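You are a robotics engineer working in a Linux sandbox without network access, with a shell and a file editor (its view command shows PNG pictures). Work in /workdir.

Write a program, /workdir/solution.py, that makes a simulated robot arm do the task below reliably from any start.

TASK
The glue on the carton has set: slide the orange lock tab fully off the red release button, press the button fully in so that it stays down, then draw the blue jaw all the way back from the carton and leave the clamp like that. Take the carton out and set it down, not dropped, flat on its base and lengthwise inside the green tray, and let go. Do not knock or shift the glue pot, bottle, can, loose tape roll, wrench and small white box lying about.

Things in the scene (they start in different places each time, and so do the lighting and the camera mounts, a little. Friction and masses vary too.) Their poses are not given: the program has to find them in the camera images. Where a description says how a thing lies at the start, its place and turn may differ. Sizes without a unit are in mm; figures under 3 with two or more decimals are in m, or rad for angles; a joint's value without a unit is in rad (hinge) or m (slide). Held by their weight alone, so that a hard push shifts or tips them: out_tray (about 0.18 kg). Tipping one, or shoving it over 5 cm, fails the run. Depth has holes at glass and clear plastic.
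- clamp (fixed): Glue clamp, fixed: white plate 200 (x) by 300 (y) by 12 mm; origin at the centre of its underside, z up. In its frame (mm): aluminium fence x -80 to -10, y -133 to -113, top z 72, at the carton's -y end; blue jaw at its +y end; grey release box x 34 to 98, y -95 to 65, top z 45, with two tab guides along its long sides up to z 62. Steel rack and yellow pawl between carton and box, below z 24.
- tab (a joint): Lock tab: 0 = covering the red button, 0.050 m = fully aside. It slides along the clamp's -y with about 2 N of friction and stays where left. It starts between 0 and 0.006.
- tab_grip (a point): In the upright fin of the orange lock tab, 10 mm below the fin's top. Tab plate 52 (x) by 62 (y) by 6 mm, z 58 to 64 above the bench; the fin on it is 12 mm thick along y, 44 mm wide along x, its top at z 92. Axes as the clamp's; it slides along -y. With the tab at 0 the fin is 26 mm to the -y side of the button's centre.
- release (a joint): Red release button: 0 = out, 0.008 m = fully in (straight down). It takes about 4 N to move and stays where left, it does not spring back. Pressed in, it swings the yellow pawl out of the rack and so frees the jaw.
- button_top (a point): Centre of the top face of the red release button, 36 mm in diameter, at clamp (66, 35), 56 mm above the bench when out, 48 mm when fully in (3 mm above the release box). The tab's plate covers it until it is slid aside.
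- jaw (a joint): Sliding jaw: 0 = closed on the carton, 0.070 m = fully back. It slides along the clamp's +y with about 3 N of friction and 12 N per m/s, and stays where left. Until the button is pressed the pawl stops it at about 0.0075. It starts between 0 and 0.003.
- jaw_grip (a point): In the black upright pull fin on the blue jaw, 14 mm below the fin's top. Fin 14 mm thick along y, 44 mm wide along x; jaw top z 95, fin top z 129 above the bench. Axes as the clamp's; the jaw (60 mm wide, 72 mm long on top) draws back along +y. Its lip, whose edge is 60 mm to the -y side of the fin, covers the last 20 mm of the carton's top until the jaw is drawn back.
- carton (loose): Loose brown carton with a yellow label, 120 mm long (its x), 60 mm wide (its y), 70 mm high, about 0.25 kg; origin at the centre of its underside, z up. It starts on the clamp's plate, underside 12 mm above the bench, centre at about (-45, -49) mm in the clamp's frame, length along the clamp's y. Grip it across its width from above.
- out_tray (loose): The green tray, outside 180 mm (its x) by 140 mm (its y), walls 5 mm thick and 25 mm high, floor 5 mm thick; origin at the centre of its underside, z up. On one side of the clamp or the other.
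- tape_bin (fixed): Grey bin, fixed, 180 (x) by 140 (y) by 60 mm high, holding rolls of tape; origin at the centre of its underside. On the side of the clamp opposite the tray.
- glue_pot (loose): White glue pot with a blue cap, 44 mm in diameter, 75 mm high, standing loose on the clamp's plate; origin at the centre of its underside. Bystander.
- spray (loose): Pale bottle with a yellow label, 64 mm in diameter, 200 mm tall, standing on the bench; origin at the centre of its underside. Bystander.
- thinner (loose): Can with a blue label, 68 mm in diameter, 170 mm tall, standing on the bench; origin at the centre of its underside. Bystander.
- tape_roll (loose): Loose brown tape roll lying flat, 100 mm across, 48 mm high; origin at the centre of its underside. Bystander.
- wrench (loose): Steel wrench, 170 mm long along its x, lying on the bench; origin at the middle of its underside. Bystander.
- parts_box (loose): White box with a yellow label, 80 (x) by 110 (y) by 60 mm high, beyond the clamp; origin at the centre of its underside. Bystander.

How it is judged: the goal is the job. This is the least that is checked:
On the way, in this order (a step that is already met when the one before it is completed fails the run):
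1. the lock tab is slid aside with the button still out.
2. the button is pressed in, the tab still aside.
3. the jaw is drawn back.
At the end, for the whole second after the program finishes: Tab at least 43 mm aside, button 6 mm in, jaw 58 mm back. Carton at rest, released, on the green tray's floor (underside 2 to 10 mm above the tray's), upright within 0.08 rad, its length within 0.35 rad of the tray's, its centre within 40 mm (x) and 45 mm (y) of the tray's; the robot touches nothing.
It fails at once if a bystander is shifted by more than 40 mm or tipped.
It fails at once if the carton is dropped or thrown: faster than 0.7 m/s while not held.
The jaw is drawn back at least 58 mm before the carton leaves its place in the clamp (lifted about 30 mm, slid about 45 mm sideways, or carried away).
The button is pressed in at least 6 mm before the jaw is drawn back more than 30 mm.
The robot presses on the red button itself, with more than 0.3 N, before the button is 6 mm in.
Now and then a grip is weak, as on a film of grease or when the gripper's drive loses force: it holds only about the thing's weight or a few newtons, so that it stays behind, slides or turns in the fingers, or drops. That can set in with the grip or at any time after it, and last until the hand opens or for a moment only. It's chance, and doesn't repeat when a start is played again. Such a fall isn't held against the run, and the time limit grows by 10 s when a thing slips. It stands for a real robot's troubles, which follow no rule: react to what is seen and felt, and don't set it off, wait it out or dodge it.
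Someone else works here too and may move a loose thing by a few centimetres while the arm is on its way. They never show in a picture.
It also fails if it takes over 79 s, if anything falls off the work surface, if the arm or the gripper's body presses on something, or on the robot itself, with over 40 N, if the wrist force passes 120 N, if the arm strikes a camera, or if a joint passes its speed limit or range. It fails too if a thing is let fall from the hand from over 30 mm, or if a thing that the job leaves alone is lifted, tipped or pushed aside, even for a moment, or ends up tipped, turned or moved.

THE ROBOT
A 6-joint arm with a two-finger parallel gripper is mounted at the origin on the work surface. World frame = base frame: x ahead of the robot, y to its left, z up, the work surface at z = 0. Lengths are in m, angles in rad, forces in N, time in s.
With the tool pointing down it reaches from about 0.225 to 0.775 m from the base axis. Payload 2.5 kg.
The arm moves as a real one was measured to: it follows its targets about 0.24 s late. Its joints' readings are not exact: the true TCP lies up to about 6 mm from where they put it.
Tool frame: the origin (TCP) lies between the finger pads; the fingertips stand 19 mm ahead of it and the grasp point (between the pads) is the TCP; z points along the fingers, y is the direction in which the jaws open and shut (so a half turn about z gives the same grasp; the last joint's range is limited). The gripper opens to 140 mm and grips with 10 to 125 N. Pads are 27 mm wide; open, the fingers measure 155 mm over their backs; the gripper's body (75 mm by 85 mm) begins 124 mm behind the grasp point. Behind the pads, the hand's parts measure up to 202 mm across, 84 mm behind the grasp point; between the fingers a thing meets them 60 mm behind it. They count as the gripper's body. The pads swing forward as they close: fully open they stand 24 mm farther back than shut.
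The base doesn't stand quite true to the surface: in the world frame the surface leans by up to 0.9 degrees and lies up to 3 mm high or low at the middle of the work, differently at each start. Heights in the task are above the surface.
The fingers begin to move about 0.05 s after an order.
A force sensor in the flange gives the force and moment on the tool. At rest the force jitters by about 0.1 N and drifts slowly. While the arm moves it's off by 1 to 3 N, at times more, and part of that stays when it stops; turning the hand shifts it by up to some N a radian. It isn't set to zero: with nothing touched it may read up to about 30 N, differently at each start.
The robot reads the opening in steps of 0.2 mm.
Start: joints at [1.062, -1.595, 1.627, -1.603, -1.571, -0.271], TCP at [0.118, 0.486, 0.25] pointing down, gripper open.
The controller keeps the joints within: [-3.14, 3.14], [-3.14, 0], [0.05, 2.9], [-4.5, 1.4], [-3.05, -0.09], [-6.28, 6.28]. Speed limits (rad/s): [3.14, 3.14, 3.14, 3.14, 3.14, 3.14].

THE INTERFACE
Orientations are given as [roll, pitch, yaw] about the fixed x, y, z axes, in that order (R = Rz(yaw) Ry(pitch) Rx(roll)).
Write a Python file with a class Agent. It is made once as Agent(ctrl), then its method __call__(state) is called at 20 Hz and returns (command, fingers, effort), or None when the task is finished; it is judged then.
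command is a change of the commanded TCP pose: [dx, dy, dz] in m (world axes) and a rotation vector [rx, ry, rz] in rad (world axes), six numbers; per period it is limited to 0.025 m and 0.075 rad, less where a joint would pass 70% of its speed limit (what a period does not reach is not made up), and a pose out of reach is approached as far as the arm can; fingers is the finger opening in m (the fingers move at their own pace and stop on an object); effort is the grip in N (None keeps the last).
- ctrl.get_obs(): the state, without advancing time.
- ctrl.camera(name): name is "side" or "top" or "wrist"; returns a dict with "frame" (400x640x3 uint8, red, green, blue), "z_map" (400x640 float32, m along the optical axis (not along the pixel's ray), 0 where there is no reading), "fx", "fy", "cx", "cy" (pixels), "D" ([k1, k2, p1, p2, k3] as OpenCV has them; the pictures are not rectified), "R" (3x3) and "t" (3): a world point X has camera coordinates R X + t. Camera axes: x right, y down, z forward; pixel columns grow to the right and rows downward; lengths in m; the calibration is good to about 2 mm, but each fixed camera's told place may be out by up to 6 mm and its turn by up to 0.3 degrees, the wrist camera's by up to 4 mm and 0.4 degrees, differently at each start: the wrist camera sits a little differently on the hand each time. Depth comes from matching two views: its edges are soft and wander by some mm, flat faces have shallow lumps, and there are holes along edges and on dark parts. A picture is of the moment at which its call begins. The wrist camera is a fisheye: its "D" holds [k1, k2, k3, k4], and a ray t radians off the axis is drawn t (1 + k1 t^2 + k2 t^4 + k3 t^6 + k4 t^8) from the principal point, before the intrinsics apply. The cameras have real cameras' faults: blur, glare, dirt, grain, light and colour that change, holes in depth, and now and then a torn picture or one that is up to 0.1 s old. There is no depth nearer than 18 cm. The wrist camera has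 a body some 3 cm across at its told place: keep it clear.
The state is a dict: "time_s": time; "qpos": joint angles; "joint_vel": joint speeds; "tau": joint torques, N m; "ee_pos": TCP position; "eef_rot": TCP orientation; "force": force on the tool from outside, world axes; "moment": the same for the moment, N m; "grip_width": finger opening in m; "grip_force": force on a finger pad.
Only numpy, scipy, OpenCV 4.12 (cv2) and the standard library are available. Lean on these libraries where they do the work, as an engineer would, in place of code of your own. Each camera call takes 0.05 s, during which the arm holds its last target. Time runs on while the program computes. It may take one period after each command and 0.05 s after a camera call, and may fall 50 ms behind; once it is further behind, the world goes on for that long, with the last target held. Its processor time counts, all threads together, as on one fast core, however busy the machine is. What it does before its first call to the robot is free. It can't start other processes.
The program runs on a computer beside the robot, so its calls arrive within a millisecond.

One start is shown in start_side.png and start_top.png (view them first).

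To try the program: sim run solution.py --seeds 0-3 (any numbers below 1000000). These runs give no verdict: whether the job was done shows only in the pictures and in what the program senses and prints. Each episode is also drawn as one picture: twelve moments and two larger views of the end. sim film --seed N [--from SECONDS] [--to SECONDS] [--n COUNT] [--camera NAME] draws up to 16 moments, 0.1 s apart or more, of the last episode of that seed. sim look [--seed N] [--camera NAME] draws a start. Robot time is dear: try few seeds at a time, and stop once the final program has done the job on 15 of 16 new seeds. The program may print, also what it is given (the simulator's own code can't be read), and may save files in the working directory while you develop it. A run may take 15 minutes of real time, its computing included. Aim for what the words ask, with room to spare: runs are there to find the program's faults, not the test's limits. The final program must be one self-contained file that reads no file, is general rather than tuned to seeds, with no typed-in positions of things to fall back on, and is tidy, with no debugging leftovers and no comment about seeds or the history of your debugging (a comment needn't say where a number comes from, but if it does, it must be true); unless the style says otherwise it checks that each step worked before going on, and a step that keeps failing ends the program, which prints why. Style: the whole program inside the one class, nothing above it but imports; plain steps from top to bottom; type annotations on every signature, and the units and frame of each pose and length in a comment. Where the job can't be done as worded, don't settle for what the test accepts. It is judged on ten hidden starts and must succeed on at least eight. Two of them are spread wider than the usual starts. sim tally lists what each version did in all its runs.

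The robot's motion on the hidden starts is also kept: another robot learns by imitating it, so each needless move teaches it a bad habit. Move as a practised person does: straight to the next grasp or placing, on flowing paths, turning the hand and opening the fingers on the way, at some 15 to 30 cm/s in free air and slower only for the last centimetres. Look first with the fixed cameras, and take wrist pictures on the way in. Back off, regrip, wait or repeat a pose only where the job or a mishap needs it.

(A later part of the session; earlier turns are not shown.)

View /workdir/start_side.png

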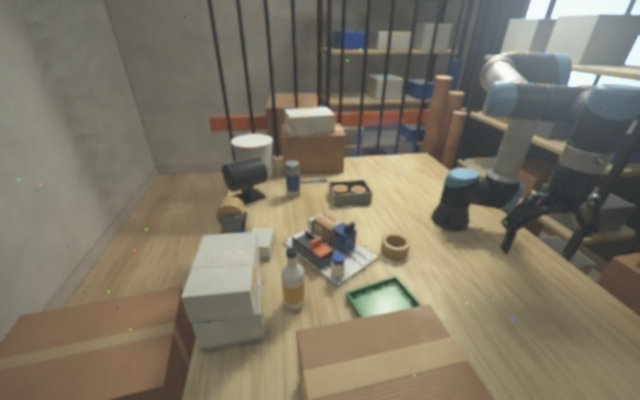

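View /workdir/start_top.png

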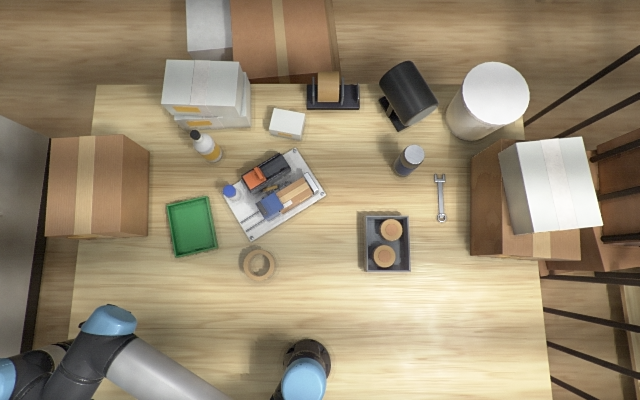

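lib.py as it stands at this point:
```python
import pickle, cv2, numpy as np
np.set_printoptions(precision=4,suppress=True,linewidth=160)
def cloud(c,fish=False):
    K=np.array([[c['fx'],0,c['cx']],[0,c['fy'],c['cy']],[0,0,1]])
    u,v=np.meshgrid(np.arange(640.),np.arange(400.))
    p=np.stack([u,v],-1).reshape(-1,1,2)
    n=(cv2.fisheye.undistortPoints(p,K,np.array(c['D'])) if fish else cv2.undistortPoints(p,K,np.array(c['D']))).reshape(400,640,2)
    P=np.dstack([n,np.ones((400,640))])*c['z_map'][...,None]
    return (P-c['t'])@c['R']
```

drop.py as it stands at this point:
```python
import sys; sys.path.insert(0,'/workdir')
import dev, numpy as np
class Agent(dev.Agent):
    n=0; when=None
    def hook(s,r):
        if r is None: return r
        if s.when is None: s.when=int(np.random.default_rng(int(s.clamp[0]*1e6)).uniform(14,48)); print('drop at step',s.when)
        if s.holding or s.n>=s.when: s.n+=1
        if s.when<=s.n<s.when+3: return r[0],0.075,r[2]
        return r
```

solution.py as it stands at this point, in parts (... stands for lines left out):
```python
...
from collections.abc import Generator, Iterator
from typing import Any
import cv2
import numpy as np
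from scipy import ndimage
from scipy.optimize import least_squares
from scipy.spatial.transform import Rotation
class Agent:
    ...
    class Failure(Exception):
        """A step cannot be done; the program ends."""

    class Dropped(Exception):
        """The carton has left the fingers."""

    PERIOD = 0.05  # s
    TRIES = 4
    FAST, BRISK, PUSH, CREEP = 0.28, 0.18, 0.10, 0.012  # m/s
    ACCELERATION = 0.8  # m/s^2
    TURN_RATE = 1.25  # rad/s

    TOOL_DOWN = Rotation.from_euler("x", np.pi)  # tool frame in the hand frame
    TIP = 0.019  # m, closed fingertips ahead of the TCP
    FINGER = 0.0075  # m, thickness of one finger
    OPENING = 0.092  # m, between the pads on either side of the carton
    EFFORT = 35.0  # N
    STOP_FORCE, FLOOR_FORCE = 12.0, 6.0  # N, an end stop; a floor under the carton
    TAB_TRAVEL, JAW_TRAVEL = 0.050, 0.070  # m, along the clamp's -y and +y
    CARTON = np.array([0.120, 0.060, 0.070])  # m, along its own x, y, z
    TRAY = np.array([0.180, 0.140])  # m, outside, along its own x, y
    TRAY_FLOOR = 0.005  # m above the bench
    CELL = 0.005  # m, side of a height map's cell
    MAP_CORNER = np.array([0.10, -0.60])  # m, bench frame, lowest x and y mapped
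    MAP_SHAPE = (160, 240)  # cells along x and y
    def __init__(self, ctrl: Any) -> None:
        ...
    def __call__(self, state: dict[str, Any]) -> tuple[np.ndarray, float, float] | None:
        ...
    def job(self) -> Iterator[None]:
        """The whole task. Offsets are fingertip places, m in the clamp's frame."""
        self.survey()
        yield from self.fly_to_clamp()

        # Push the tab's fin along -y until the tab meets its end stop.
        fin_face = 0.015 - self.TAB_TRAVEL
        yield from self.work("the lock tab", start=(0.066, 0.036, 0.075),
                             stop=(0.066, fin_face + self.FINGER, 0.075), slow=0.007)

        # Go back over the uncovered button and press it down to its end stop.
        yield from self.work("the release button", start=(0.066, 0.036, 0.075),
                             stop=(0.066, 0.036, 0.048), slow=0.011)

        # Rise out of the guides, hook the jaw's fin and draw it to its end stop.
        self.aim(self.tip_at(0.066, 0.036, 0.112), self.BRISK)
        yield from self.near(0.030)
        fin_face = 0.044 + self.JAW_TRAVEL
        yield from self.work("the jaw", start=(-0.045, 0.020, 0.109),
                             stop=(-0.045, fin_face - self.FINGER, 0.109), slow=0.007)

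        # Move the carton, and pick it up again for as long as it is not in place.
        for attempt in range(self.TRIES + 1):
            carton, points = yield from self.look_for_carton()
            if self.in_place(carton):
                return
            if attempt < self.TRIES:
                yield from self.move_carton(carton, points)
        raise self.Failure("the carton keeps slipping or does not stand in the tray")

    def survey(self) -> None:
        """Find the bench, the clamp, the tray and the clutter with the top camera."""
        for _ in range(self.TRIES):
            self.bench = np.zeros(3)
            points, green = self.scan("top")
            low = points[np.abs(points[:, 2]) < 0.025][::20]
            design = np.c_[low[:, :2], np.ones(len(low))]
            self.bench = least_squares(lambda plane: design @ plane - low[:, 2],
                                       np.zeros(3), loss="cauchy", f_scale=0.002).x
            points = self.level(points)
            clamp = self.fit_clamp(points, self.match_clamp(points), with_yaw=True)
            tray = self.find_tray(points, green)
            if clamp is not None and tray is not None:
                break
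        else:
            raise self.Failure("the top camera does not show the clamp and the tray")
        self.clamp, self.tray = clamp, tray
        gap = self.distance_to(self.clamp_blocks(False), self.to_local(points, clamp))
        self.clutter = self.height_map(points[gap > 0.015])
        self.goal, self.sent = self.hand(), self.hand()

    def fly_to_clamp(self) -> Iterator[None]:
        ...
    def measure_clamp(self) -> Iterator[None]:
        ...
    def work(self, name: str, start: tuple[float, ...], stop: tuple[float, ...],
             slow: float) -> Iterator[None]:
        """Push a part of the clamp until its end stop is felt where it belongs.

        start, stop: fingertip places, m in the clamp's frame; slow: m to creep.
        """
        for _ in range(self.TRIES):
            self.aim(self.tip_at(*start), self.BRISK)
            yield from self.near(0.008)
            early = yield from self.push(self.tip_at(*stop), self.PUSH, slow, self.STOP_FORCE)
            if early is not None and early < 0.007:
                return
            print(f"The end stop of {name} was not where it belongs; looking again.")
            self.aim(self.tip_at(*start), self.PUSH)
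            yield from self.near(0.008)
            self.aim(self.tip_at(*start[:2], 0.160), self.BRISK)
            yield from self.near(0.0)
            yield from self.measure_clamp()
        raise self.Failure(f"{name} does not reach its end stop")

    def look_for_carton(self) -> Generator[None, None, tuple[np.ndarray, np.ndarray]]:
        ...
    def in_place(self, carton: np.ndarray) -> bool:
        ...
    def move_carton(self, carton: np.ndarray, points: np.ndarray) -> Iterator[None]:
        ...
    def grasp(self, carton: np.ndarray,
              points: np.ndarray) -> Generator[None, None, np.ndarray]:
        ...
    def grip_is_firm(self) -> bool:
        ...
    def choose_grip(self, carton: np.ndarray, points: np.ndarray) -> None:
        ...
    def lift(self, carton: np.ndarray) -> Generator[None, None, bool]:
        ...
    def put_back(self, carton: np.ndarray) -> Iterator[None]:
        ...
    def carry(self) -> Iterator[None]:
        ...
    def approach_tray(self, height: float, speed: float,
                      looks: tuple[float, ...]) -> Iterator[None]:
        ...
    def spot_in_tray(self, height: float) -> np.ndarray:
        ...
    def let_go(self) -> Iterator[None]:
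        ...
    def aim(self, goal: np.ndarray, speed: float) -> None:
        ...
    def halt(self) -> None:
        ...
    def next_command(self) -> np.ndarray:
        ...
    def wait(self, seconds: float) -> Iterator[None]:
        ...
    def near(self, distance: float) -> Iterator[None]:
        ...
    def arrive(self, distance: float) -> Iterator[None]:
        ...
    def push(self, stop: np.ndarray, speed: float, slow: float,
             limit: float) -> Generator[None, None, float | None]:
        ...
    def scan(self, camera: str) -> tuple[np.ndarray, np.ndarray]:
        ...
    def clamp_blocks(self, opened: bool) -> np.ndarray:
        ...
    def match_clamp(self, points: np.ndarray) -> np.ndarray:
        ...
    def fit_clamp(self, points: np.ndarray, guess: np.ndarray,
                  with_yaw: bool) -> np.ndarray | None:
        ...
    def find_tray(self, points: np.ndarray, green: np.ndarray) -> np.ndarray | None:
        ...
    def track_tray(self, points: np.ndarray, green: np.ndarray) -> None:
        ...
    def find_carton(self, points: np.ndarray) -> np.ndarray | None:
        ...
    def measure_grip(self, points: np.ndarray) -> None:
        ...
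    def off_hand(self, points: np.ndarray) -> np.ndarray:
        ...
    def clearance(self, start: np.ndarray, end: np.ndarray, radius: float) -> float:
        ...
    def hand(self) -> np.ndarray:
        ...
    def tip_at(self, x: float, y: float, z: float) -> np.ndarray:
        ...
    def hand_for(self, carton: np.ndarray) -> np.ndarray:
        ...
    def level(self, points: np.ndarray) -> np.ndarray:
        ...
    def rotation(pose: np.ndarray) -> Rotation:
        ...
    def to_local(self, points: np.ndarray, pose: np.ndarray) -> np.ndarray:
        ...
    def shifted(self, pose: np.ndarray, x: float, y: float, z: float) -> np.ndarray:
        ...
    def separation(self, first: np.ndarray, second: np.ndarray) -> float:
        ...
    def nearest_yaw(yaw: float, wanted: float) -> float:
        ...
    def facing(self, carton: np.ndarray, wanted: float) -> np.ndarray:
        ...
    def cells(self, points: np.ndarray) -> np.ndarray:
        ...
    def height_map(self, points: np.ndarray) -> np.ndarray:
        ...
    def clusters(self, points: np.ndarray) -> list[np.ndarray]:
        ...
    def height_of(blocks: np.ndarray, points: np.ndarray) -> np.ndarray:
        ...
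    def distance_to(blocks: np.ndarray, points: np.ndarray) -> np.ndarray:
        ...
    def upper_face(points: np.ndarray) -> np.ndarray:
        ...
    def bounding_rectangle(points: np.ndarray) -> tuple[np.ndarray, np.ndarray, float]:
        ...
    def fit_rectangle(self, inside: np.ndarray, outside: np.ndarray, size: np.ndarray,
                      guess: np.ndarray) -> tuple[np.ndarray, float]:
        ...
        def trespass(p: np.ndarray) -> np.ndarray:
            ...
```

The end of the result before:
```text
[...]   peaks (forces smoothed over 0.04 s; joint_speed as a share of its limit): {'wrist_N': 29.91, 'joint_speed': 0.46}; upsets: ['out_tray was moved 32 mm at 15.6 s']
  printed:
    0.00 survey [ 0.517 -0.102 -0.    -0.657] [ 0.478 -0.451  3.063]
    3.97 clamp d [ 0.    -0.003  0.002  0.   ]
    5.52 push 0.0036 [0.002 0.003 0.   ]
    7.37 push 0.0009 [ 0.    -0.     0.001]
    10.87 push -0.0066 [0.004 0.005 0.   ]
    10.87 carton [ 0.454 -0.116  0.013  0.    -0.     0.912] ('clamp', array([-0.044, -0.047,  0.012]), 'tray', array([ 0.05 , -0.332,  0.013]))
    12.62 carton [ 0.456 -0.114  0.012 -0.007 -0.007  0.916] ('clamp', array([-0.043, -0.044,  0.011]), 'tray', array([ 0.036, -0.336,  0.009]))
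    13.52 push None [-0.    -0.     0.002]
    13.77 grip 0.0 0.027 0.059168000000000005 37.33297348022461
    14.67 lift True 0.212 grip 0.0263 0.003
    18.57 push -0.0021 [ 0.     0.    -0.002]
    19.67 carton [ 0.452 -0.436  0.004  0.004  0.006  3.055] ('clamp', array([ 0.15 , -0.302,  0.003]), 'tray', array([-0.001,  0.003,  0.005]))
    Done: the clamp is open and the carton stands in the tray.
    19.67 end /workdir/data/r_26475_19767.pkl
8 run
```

```bash
cd /workdir; cat > an.py <<'E'
from lib import *
import glob,solution
a=solution.Agent(None); rows=[]
for f in sorted(glob.glob('data/r_*')):
    log,pics,b,cl,tr,clut=pickle.load(open(f,'rb'))
    t=np.array([l[0]['time_s'] for l in log]); p=np.array([l[0]['ee_pos'] for l in log]); F=np.array([l[0]['force'] for l in log]); yaw=np.array([l[0]['eef_rot'][2] for l in log])
    v=np.linalg.norm(np.diff(p,axis=0),axis=1)/np.diff(t); df=np.linalg.norm(F[8:]-F[:-8],axis=1); df=np.r_[np.zeros(8),df]
    ij=np.argwhere(clut>.04); Q=np.c_[a.MAP_CORNER+(ij+.5)*a.CELL,clut[tuple(ij.T)]]; best=(9,)
    for i in range(len(t)):
        z=p[i,2]-p[i,:2]@b[:2]-b[2]; l=a.to_local(Q,np.r_[p[i,:2],z,0,0,yaw[i]]); w=log[i][0]['grip_width']
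        for hx,hy,z0 in ((.014,w/2+.012,-.019),(.02,.064+w*.27,.06),(.04,.045,.12)):
            d=np.linalg.norm(np.maximum(np.c_[abs(l[:,0])-hx,abs(l[:,1])-hy,z0-l[:,2]],0),axis=1); k=d.argmin(); best=min(best,(d[k],t[i],z0,*Q[k]))
    print(f,'peaks',[round(df[(t>x)&(t<y)].max()) for x,y in((4,6.4),(7,8.5),(9.7,11.8),(16,20))],'clear',np.array(best))
    im=np.full((160,1300,3),255,np.uint8)
    for y in(.1,.2,.3): cv2.line(im,(0,int(155-y*450)),(1300,int(155-y*450)),(210,210,210))
    cv2.polylines(im,[np.c_[t[1:]*60,155-v*450].astype(np.int32)],False,(0,0,0)); cv2.polylines(im,[np.c_[t*60,155-p[:,2]*550].astype(np.int32)],False,(255,0,0)); rows.append(im)
cv2.imwrite('m.png',np.vstack(rows[:8]))
E
python3 an.py; tail -9 o.txt
```

View /workdir/m.png

```text
data/r_23911_19742.pkl peaks [15, 22, 23, 16] clear [ 0.0229  0.     -0.019   0.1975  0.4725  0.223 ]
data/r_23912_19744.pkl peaks [20, 27, 21, 8] clear [0.0368 7.325  0.06   0.6025 0.1125 0.0903]
data/r_23913_19743.pkl peaks [20, 25, 22, 13] clear [0.0279 7.6833 0.12   0.7075 0.1425 0.1706]
data/r_23916_19742.pkl peaks [17, 28, 26, 14] clear [ 0.0061  1.1917 -0.019   0.1825  0.4325  0.2313]
data/r_26358_19764.pkl peaks [20, 35, 25, 18] clear [ 0.0056  0.95   -0.019   0.1475  0.4525  0.2275]
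data/r_26423_19766.pkl peaks [17, 23, 22, 15] clear [ 0.0409  7.875  -0.019   0.6775  0.1375  0.053 ]
data/r_26470_19766.pkl peaks [20, 25, 24, 13] clear [ 0.0112  1.05   -0.019   0.1575  0.4325  0.2318]
data/r_26475_19767.pkl peaks [16, 33, 23, 13] clear [ 0.0103  1.0667 -0.019   0.1925  0.4325  0.2222]
seed 20 drawn, picture: /workdir/pics/film_31_20.png
seed 21 drawn, picture: /workdir/pics/film_31_21.png
seed 22 drawn, picture: /workdir/pics/film_31_22.png
seed 23 drawn, picture: /workdir/pics/film_31_23.png
seed 24 drawn, picture: /workdir/pics/film_31_24.png
seed 25 drawn, picture: /workdir/pics/film_31_25.png
seed 26 drawn, picture: /workdir/pics/film_31_26.png
seed 27 drawn, picture: /workdir/pics/film_31_27.png
8 run
```

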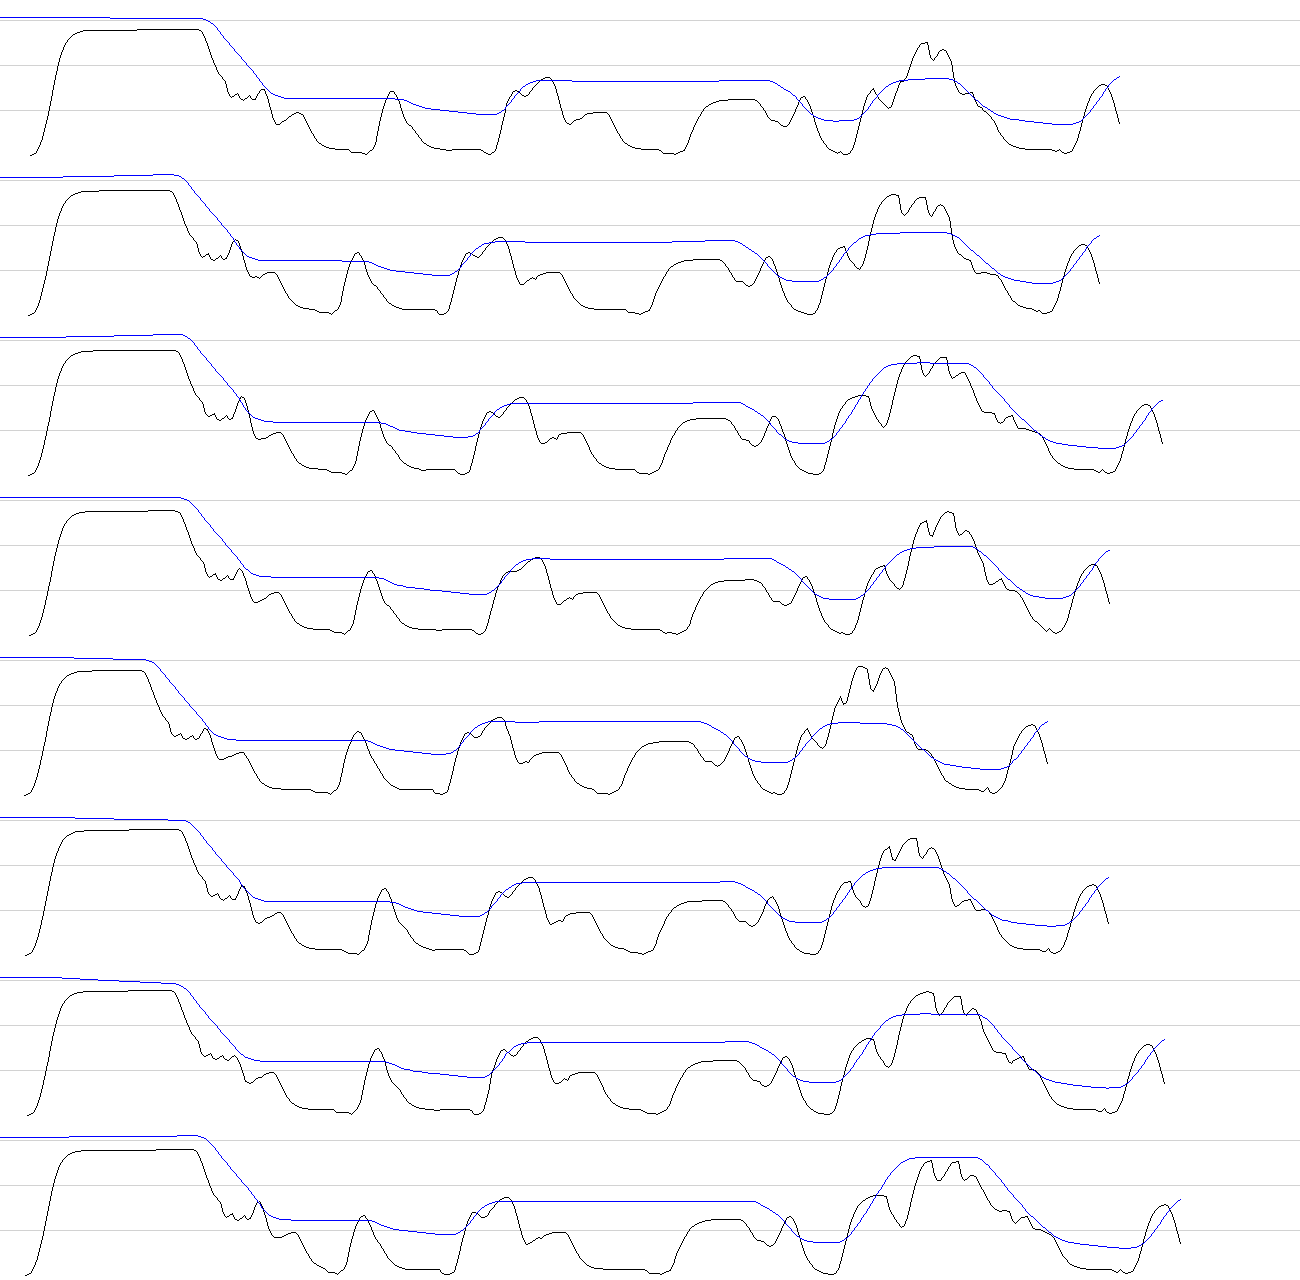

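```bash
cd /workdir; sed -i 's/for i in range(len(t)):/for i in range(60,len(t)):/' an.py; python3 an.py; mkdir -p looks; for s in $(seq 100 139); do f=$(sim look --seed $s --camera top | sed 's/picture: //'); mv $f looks/$s.png; done; cat > g.py <<'E'
import cv2,numpy as np,glob
ims=[]
for f in sorted(glob.glob('looks/*')):
    im=cv2.imread(f); b,g,r=cv2.medianBlur(im,3).astype(float).transpose(2,0,1); m=g>1.12*np.maximum(r,b)+4
    n,l,st,c=cv2.connectedComponentsWithStats(m.astype(np.uint8)); k=1+st[1:,4].argmax()
    print(f[6:9],st[k,4],m.sum(),np.percentile((g/np.maximum(r,b).clip(1))[l==k],[10,50]).round(2),end=' | ')
    ims.append(cv2.resize(im[100:320,110:530],None,fx=.9,fy=.9,interpolation=cv2.INTER_AREA))
cv2.imwrite('m.png',np.vstack([np.hstack(ims[i:i+5]) for i in range(0,40,5)]))
E
python3 g.py
```

View /workdir/m.png

```text
data/r_23911_19742.pkl peaks [15, 22, 23, 16] clear [ 0.0419  7.55   -0.019   0.6175 -0.0525  0.0679]
data/r_23912_19744.pkl peaks [20, 27, 21, 8] clear [0.0368 7.325  0.06   0.6025 0.1125 0.0903]
data/r_23913_19743.pkl peaks [20, 25, 22, 13] clear [0.0279 7.6833 0.12   0.7075 0.1425 0.1706]
data/r_23916_19742.pkl peaks [17, 28, 26, 14] clear [ 0.0424  7.9917 -0.019   0.6075  0.0575  0.0612]
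data/r_26358_19764.pkl peaks [20, 35, 25, 18] clear [0.0506 7.3    0.06   0.4775 0.2075 0.0893]
data/r_26423_19766.pkl peaks [17, 23, 22, 15] clear [ 0.0409  7.875  -0.019   0.6775  0.1375  0.053 ]
data/r_26470_19766.pkl peaks [20, 25, 24, 13] clear [ 0.0368 13.9    -0.019   0.5875  0.0125  0.0421]
data/r_26475_19767.pkl peaks [16, 33, 23, 13] clear [ 0.0219 13.6667 -0.019   0.5125 -0.1125  0.0481]
100 2373 2373 [1.45 1.61] | 101 2222 2222 [1.39 1.58] | 102 2288 2288 [1.35 1.51] | 103 1956 1956 [1.28 1.55] | 104 2194 2203 [1.32 1.41] | 105 2279 2288 [1.47 1.69] | 106 2237 2237 [1.35 1.65] | 107 2161 2161 [1.41 1.58] | 108 2357 2376 [1.42 1.53] | 109 2184 2184 [1.3  1.36] | 110 2217 2218 [1.46 1.54] | 111 2141 2141 [1.44 1.51] | 112 2345 2345 [1.36 1.55] | 113 2136 2136 [1.35 1.39] | 114 2411 2411 [1.54 1.67] | 115 1946 1987 [1.24 1.32] | 116 2174 2192 [1.19 1.27] | 117 2302 2302 [1.53 1.62] | 118 2025 2025 [1.39 1.5 ] | 119 2386 2386 [1.42 1.59] | 120 2252 2289 [1.45 1.6 ] | 121 2191 2191 [1.47 1.68] | 122 2320 2320 [1.43 1.57] | 123 2179 2179 [1.49 1.59] | 124 2357 2357 [1.23 1.33] | 125 1877 1877 [1.19 1.27] | 126 2204 2204 [1.39 1.47] | 127 2182 2182 [1.25 1.36] | 128 2214 2214 [1.44 1.58] | 129 1925 1925 [1.24 1.4 ] | 130 2293 2293 [1.42 1.65] | 131 2261 2262 [1.45 1.65] | 132 2312 2312 [1.32 1.4 ] | 133 2302 2302 [1.4 1.5] | 134 2362 2500 [1.39 1.51] | 135 2248 2248 [1.38 1.46] | 136 2422 2422 [1.39 1.46] | 137 2088 2088 [1.51 1.55] | 138 2263 2263 [1.37 1.48] | 139 2280 2280 [1.58 1.73] |
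```

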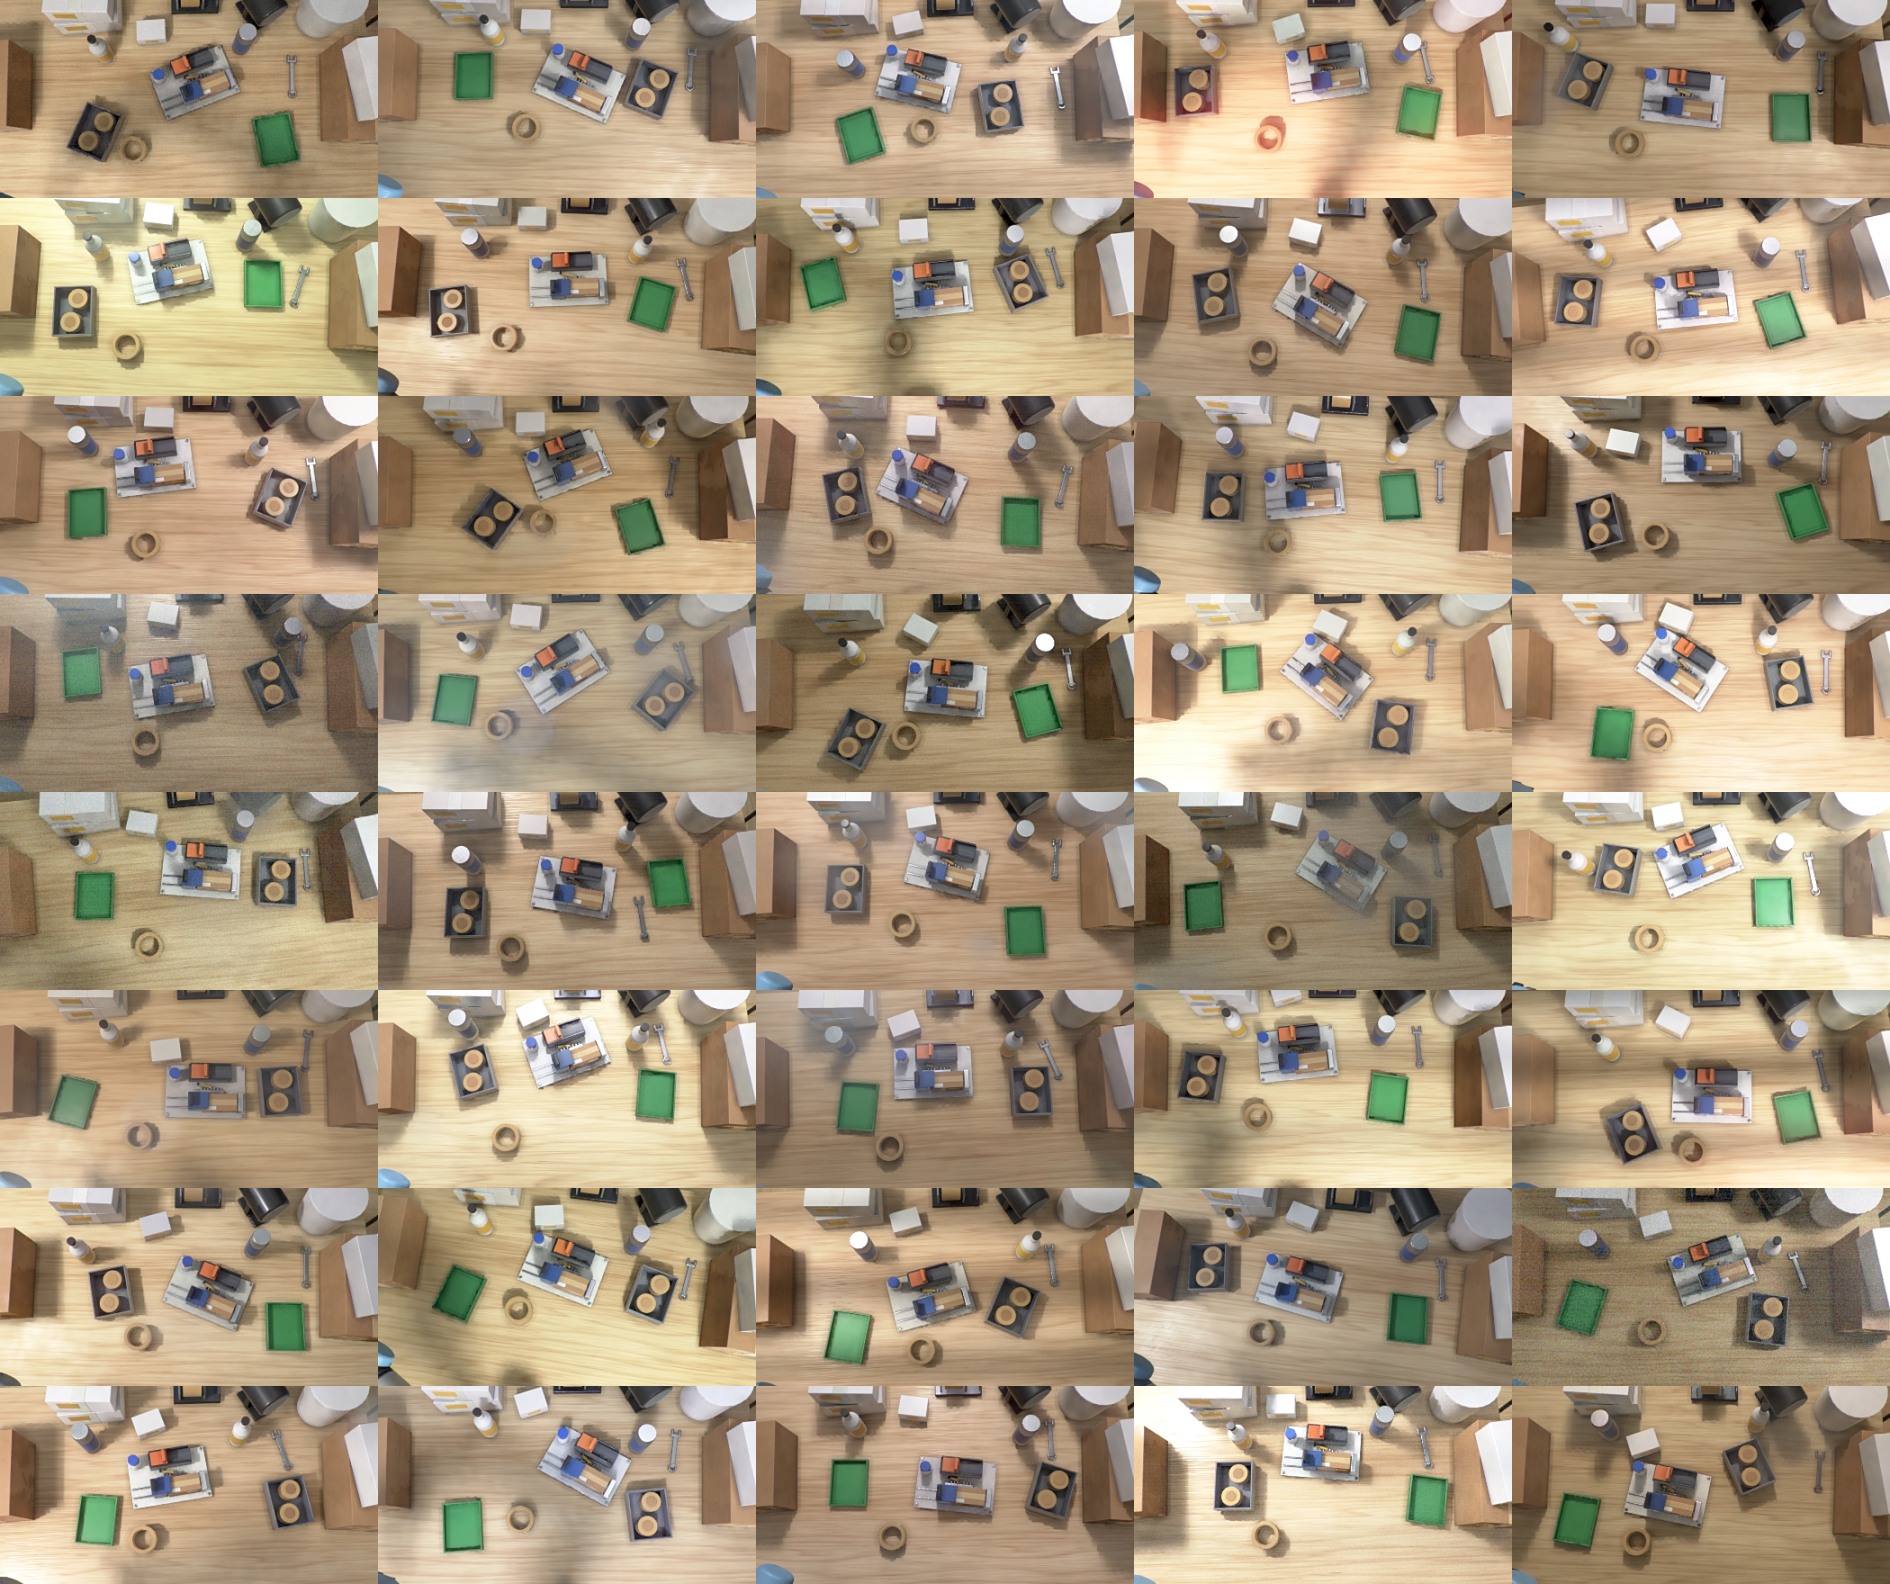

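```bash
cd /workdir; python3 - <<'E'
s=open('solution.py').read()
def rep(a,b):
    global s
    assert s.count(a)==1,(s.count(a),a); s=s.replace(a,b)
rep("0.28, 0.18, 0.10, 0.012","0.28, 0.18, 0.10, 0.011")
rep("stop=(0.066, 0.036, 0.048), slow=0.011","stop=(0.066, 0.036, 0.048), slow=0.009")
rep("early < 0.007:","early < 0.009:")
rep("1.12 * np","1.1 * np")
rep('''        self.clutter = self.height_map(points[gap > 0.015])
''','''        from_hand = np.linalg.norm(points - self.hand()[:3], axis=1)
        self.clutter = self.height_map(points[(gap > 0.015) & (from_hand > 0.130)])
''')
open('solution.py','w').write(s)
E
sed -i 's/s.when+3: return r\[0\],0.075/s.when+6: return r[0],0.068/; s/uniform(14,48)/uniform(22,56)/' drop.py
rm data/r_*; sim run dev.py --seeds 105,115,121,134 2>&1 | cut -c1-200 > o.txt; grep -v "drawn" o.txt; python3 an.py; sim run drop.py --seeds 11,14,30,31 2>&1 | cut -c1-200 | grep -v "dtray\|clamp d"
```

```text
seed 105: ran (19.49 s, 0.39 s of it while the program computed)
  peaks (forces smoothed over 0.04 s; joint_speed as a share of its limit): {'wrist_N': 19.72, 'joint_speed': 0.51}; upsets: ['out_tray was moved 29 mm at 15.1 s']
  printed:
    0.00 survey [0.61  0.053 0.    0.262] [ 0.573 -0.303  3.138]
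    3.69 clamp d [ 0.001 -0.008  0.001  0.   ]
    5.44 push 0.002 [-0.     0.002  0.   ]
    7.34 push 0.0001 [ 0. -0.  0.]
    10.79 push -0.0044 [-0.001  0.004  0.   ]
    10.79 carton [ 0.579 -0.017  0.014  0.004  0.005  1.85 ] ('clamp', array([-0.047, -0.052,  0.012]), 'tray', array([-0.005, -0.286,  0.014]))
    10.79 dtray 569 [ 0.008 -0.004  0.003  0.027] grip 0.0000 0.000
    12.49 carton [ 0.574 -0.015  0.013  0.     0.01   1.855] ('clamp', array([-0.051, -0.049,  0.012]), 'tray', array([-0.   , -0.292,  0.01 ]))
    13.39 push None [0.    0.    0.002]
    13.64 grip 0.0 0.027 0.059168000000000005 37.97357439994812
    14.14 lift True 0.140 grip 0.0262 -0.001
    14.74 dtray 1387 [-0.005 -0.003 -0.     0.007] grip 0.0262 -0.001
    15.19 dtray 2064 [ 0.02   0.017  0.001 -0.   ] grip 0.0262 0.002
    15.49 dtray 1348 [ 0.001 -0.002 -0.    -0.008] grip 0.0262 0.002
    15.79 dtray 916 [ 0.     0.004 -0.    -0.011] grip 0.0262 0.003
    17.04 push 0.0015 [-0.     0.     0.002]
    18.14 carton [ 0.597 -0.294  0.008 -0.015 -0.001  0.015] ('clamp', array([-0.101, -0.324,  0.006]), 'tray', array([-0.   ,  0.003,  0.004]))
    18.14 dtray 1150 [-0.002 -0.001 -0.     0.028] grip 0.0262 0.000
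    Done: the clamp is open and the carton stands in the tray.
    18.14 end /workdir/data/r_3231_19933.pkl
seed 115: ran (19.76 s, 0.46 s of it while the program computed)
  peaks (forces smoothed over 0.04 s; joint_speed as a share of its limit): {'wrist_N': 29.29, 'joint_speed': 0.31}
  printed:
    0.00 survey [0.513 0.028 0.001 0.141] [0.571 0.369 0.098]
    3.56 clamp d [0.01  0.001 0.002 0.   ]
    5.46 push 0.0 [0. 0. 0.]
    6.86 push 0.0059 [ 0.    -0.001  0.006]
    9.91 push -0.001 [0.    0.001 0.   ]
    9.91 carton [ 0.482 -0.029  0.015 -0.009  0.     1.728] ('clamp', array([-0.049, -0.052,  0.012]), 'tray', array([-0.128, -0.387,  0.015]))
    9.91 dtray 1616 [0.008 0.    0.004 0.013] grip 0.0000 0.000
    11.61 carton [ 0.481 -0.03   0.015 -0.002  0.012  1.731] ('clamp', array([-0.049, -0.054,  0.012]), 'tray', array([-0.142, -0.386,  0.011]))
    12.51 push None [-0.     0.     0.002]
    12.76 grip 0.0 0.027 0.059340000000000004 37.259493470191956
    13.56 lift True 0.197 grip 0.0265 -0.002
    14.56 dtray 177 [ 0.005 -0.01  -0.001  0.095] grip 0.0265 -0.002
    15.01 dtray 1170 [-0.     0.007  0.001 -0.061] grip 0.0265 0.001
    15.81 dtray 680 [-0.002  0.006  0.001 -0.043] grip 0.0265 0.007
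    16.11 dtray 817 [-0.    -0.002  0.    -0.008] grip 0.0264 0.008
    17.31 push 0.0022 [0.    0.    0.002]
    18.41 carton [ 0.584  0.374  0.01   0.001 -0.016  0.096] ('clamp', array([0.109, 0.332, 0.007]), 'tray', array([0.002, 0.002, 0.004]))
    18.41 dtray 1185 [-0.    -0.003 -0.     0.026] grip 0.0264 0.007
    Done: the clamp is open and the carton stands in the tray.
    18.41 end /workdir/data/r_3232_19932.pkl
seed 121: ran (20.19 s, 0.39 s of it while the program computed)
  peaks (forces smoothed over 0.04 s; joint_speed as a share of its limit): {'wrist_N': 22.99, 'joint_speed': 0.47}; upsets: ['out_tray was moved 15 mm at 15.5 s']
  printed:
    0.00 survey [ 0.538 -0.082 -0.    -0.208] [ 0.542 -0.444  0.065]
    3.94 clamp d [0.012 0.004 0.004 0.   ]
    5.74 push 0.0015 [0.    0.001 0.   ]
    7.74 push -0.001 [ 0.    -0.    -0.001]
    11.09 push -0.0036 [0.001 0.003 0.   ]
    11.09 carton [ 0.495 -0.119  0.015 -0.009  0.003  1.381] ('clamp', array([-0.046, -0.051,  0.012]), 'tray', array([-0.026,  0.328,  0.015]))
    11.09 dtray 560 [0.018 0.007 0.004 0.02 ] grip 0.0000 0.000
    12.84 carton [ 0.495 -0.114  0.015 -0.003 -0.002  1.385] ('clamp', array([-0.047, -0.046,  0.011]), 'tray', array([-0.038,  0.328,  0.01 ]))
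    13.74 push None [-0.    -0.     0.002]
    13.99 grip 0.0 0.027 0.059168000000000005 37.40072429180145
    14.49 lift True 0.140 grip 0.0264 0.001
    15.19 dtray 0 [ 0.     0.    -0.001  0.   ] grip 0.0264 0.001
    15.64 dtray 804 [ 0.009  0.011 -0.    -0.014] grip 0.0263 0.000
    15.99 dtray 877 [-0.001 -0.004 -0.001  0.015] grip 0.0264 0.003
    16.29 dtray 710 [-0.002  0.002 -0.    -0.007] grip 0.0264 0.002
    17.74 push -0.0008 [ 0.    -0.    -0.001]
    18.84 carton [ 0.568 -0.43   0.008 -0.002 -0.006  0.086] ('clamp', array([ 0.09 , -0.34 ,  0.004]), 'tray', array([ 0.002, -0.002,  0.005]))
    18.84 dtray 1127 [-0.    -0.002 -0.     0.016] grip 0.0263 0.002
    Done: the clamp is open and the carton stands in the tray.
    18.84 end /workdir/data/r_3233_19933.pkl
seed 134: ran (21.24 s, 0.39 s of it while the program computed)
  peaks (forces smoothed over 0.04 s; joint_speed as a share of its limit): {'wrist_N': 26.22, 'joint_speed': 0.34}; upsets: ['out_tray was moved 31 mm at 16.5 s']
  printed:
    0.00 survey [ 0.579 -0.102 -0.     0.328] [0.438 0.387 2.851]
    3.94 clamp d [0.005 0.011 0.003 0.   ]
    6.19 push -0.0034 [ 0.001 -0.003  0.   ]
    7.84 push 0.0032 [ 0.    -0.     0.003]
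    10.69 push 0.0018 [ 0.001 -0.002  0.   ]
    10.69 carton [ 0.556 -0.155  0.015  0.01   0.004  1.913] ('clamp', array([-0.048, -0.051,  0.012]), 'tray', array([-0.268,  0.485,  0.015]))
    10.69 dtray 792 [0.001 0.007 0.001 0.018] grip 0.0000 0.000
    12.39 carton [ 0.56  -0.157  0.014  0.001  0.004  1.903] ('clamp', array([-0.044, -0.054,  0.012]), 'tray', array([-0.264,  0.498,  0.014]))
    13.29 push None [-0.     0.     0.002]
    13.54 grip 0.0 0.027 0.059340000000000004 37.47032046318054
    14.39 lift True 0.197 grip 0.0265 0.005
    15.94 dtray 0 [0.    0.    0.002 0.   ] grip 0.0265 0.005
    16.39 dtray 513 [ 0.005 -0.004  0.001  0.044] grip 0.0266 0.003
    17.19 dtray 267 [-0.029 -0.009  0.001 -0.015] grip 0.0266 0.005
    17.54 dtray 470 [-0.001 -0.001  0.     0.003] grip 0.0266 0.003
    18.79 push 0.0016 [0.    0.    0.002]
    19.89 carton [0.417 0.383 0.009 0.001 0.007 2.893] ('clamp', array([-0.006,  0.504,  0.006]), 'tray', array([-0.002, -0.004,  0.005]))
    19.89 dtray 1154 [ 0.001  0.002 -0.     0.002] grip 0.0265 0.001
    Done: the clamp is open and the carton stands in the tray.
    19.89 end /workdir/data/r_3235_19934.pkl
4 run
data/r_3231_19933.pkl peaks [17, 22, 20, 10] clear [ 0.     13.3417 -0.019   0.6225  0.0125  0.0417]
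data/r_3232_19932.pkl peaks [15, 32, 20, 13] clear [ 0.0423 12.3083 -0.019   0.5125  0.0325  0.0483]
data/r_3233_19933.pkl peaks [18, 25, 20, 12] clear [ 0.0352  7.8917 -0.019   0.6125 -0.0075  0.0477]
data/r_3235_19934.pkl peaks [16, 29, 24, 19] clear [ 0.0403  8.1417 -0.019   0.6025  0.0075  0.0668]
seed 11: ran (19.28 s, 0.33 s of it while the program computed)
  peaks (forces smoothed over 0.04 s; joint_speed as a share of its limit): {'wrist_N': 37.33, 'joint_speed': 0.46}
  printed:
    0.00 survey [ 0.578 -0.044 -0.    -0.624] [0.375 0.253 0.173]
    drop at step 51
    5.78 push 0.0015 [0.001 0.001 0.   ]
    7.63 push 0.0008 [ 0.    -0.     0.001]
    10.78 push -0.0015 [0.001 0.001 0.   ]
    10.78 carton [ 0.513 -0.057  0.015  0.009  0.004  0.979] ('clamp', array([-0.048, -0.052,  0.012]), 'tray', array([ 0.083, -0.329,  0.015]))
    12.53 carton [ 0.515 -0.061  0.014 -0.005  0.001  0.977] ('clamp', array([-0.044, -0.054,  0.011]), 'tray', array([ 0.084, -0.333,  0.014]))
    13.43 push None [-0.     0.     0.002]
    13.68 grip 0.0 0.027 0.059168000000000005 37.672297954559326
    14.18 lift True 0.140 grip 0.0261 0.004
    16.83 push 0.0088 [ 0.    -0.     0.009]
    17.93 carton [ 0.382  0.253  0.007 -0.004 -0.009  0.244] ('clamp', array([-0.337,  0.123,  0.004]), 'tray', array([ 0.002, -0.001,  0.005]))
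    Done: the clamp is open and the carton stands in the tray.
    17.93 end /workdir/data/r_7907_19959.pkl
seed 14: ran (22.08 s, 0.33 s of it while the program computed)
  peaks (forces smoothed over 0.04 s; joint_speed as a share of its limit): {'wrist_N': 24.84, 'joint_speed': 0.47}
  printed:
    0.00 survey [ 0.491 -0.069  0.001 -0.19 ] [0.389 0.439 0.017]
    drop at step 50
    5.78 push -0.0011 [ 0.    -0.001  0.   ]
    7.68 push 0.0 [ 0. -0.  0.]
    10.83 push -0.0015 [0.001 0.001 0.   ]
    10.83 carton [ 0.44  -0.115  0.013  0.007 -0.001  1.405] ('clamp', array([-0.046, -0.052,  0.012]), 'tray', array([ 0.041, -0.555,  0.013]))
    12.58 carton [ 0.44  -0.116  0.013  0.003  0.005  1.391] ('clamp', array([-0.046, -0.053,  0.011]), 'tray', array([ 0.045, -0.549,  0.012]))
    13.48 push None [0.    0.    0.002]
    13.73 grip 0.0 0.027 0.059168000000000005 36.85238599777222
    14.58 lift True 0.197 grip 0.0261 0.005
    The carton has slipped out of the fingers.
    17.58 carton [ 0.409  0.332 -0.008  0.013 -0.009  0.008] ('clamp', array([-0.161,  0.382, -0.009]), 'tray', array([ 0.016, -0.105, -0.01 ]))
    18.58 carton [ 0.408  0.33  -0.008 -0.007  0.009 -3.125] ('clamp', array([-0.162,  0.379, -0.01 ]), 'tray', array([ 0.015, -0.108, -0.011]))
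    19.48 push None [-0.    -0.     0.002]
    Stopped: the carton has fallen on its side.
    20.78 end /workdir/data/r_7910_19960.pkl
seed 30: ran (19.15 s, 0.35 s of it while the program computed)
  peaks (forces smoothed over 0.04 s; joint_speed as a share of its limit): {'wrist_N': 23.54, 'joint_speed': 0.46}
  printed:
    0.00 survey [ 0.53  -0.063  0.    -0.186] [ 0.401 -0.331  0.168]
    drop at step 46
    5.85 push -0.0006 [-0.    -0.001  0.   ]
    7.60 push 0.0018 [ 0.    -0.     0.002]
    10.90 push -0.0031 [0.001 0.003 0.   ]
    10.90 carton [ 0.482 -0.1    0.018 -0.002  0.     1.386] ('clamp', array([-0.046, -0.048,  0.011]), 'tray', array([0.119, 0.214, 0.018]))
    12.65 carton [ 0.481 -0.102  0.018  0.004  0.     1.367] ('clamp', array([-0.047, -0.051,  0.011]), 'tray', array([0.119, 0.205, 0.012]))
    13.55 push None [0.    0.    0.002]
    13.80 grip 0.0 0.027 0.059168000000000005 38.30400288105011
    14.30 lift True 0.140 grip 0.0260 0.001
    16.70 push 0.0057 [ 0.    -0.     0.006]
    17.80 carton [ 0.403 -0.327  0.011  0.001 -0.007  0.154] ('clamp', array([-0.082, -0.286,  0.004]), 'tray', array([0.   , 0.001, 0.004]))
    Done: the clamp is open and the carton stands in the tray.
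    17.80 end /workdir/data/r_7914_19959.pkl
seed 31: ran (20.82 s, 0.32 s of it while the program computed)
  peaks (forces smoothed over 0.04 s; joint_speed as a share of its limit): {'wrist_N': 56.01, 'joint_speed': 0.46}; upsets: ['out_tray was moved 18 mm at 15.3 s']
  printed:
    0.00 survey [ 0.528  0.013 -0.    -0.321] [ 0.544 -0.376  0.105]
    drop at step 55
    5.17 push 0.0043 [0.002 0.004 0.   ]
    6.92 push 0.0012 [ 0.    -0.     0.001]
    10.57 push -0.007 [0.003 0.007 0.   ]
    10.57 carton [ 0.463 -0.024  0.012 -0.001  0.009  1.242] ('clamp', array([-0.048, -0.049,  0.013]), 'tray', array([-0.044,  0.358,  0.012]))
    12.32 carton [ 0.465 -0.02   0.011 -0.002  0.007  1.239] ('clamp', array([-0.047, -0.044,  0.012]), 'tray', array([-0.039,  0.364,  0.008]))
    13.22 push None [-0.    -0.     0.002]
    13.47 grip 0.0 0.027 0.059168000000000005 37.28882074356079
    14.12 lift True 0.160 grip 0.0266 0.005
    16.82 push 0.0242 [ 0.001 -0.002  0.024]
    The carton met something above the tray's floor; looking again.
    18.37 push 0.0017 [-0.     0.     0.002]
    19.47 carton [ 0.544 -0.355  0.005 -0.008  0.004  0.04 ] ('clamp', array([ 0.134, -0.337,  0.006]), 'tray', array([ 0.008, -0.003,  0.005]))
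    Done: the clamp is open and the carton stands in the tray.
    19.47 end /workdir/data/r_7909_19961.pkl
seed 11 drawn, picture: /workdir/pics/film_39_11.png
seed 14 drawn, picture: /workdir/pics/film_39_14.png
seed 30 drawn, picture: /workdir/pics/film_39_30.png
seed 31 drawn, picture: /workdir/pics/film_39_31.png
4 run
```

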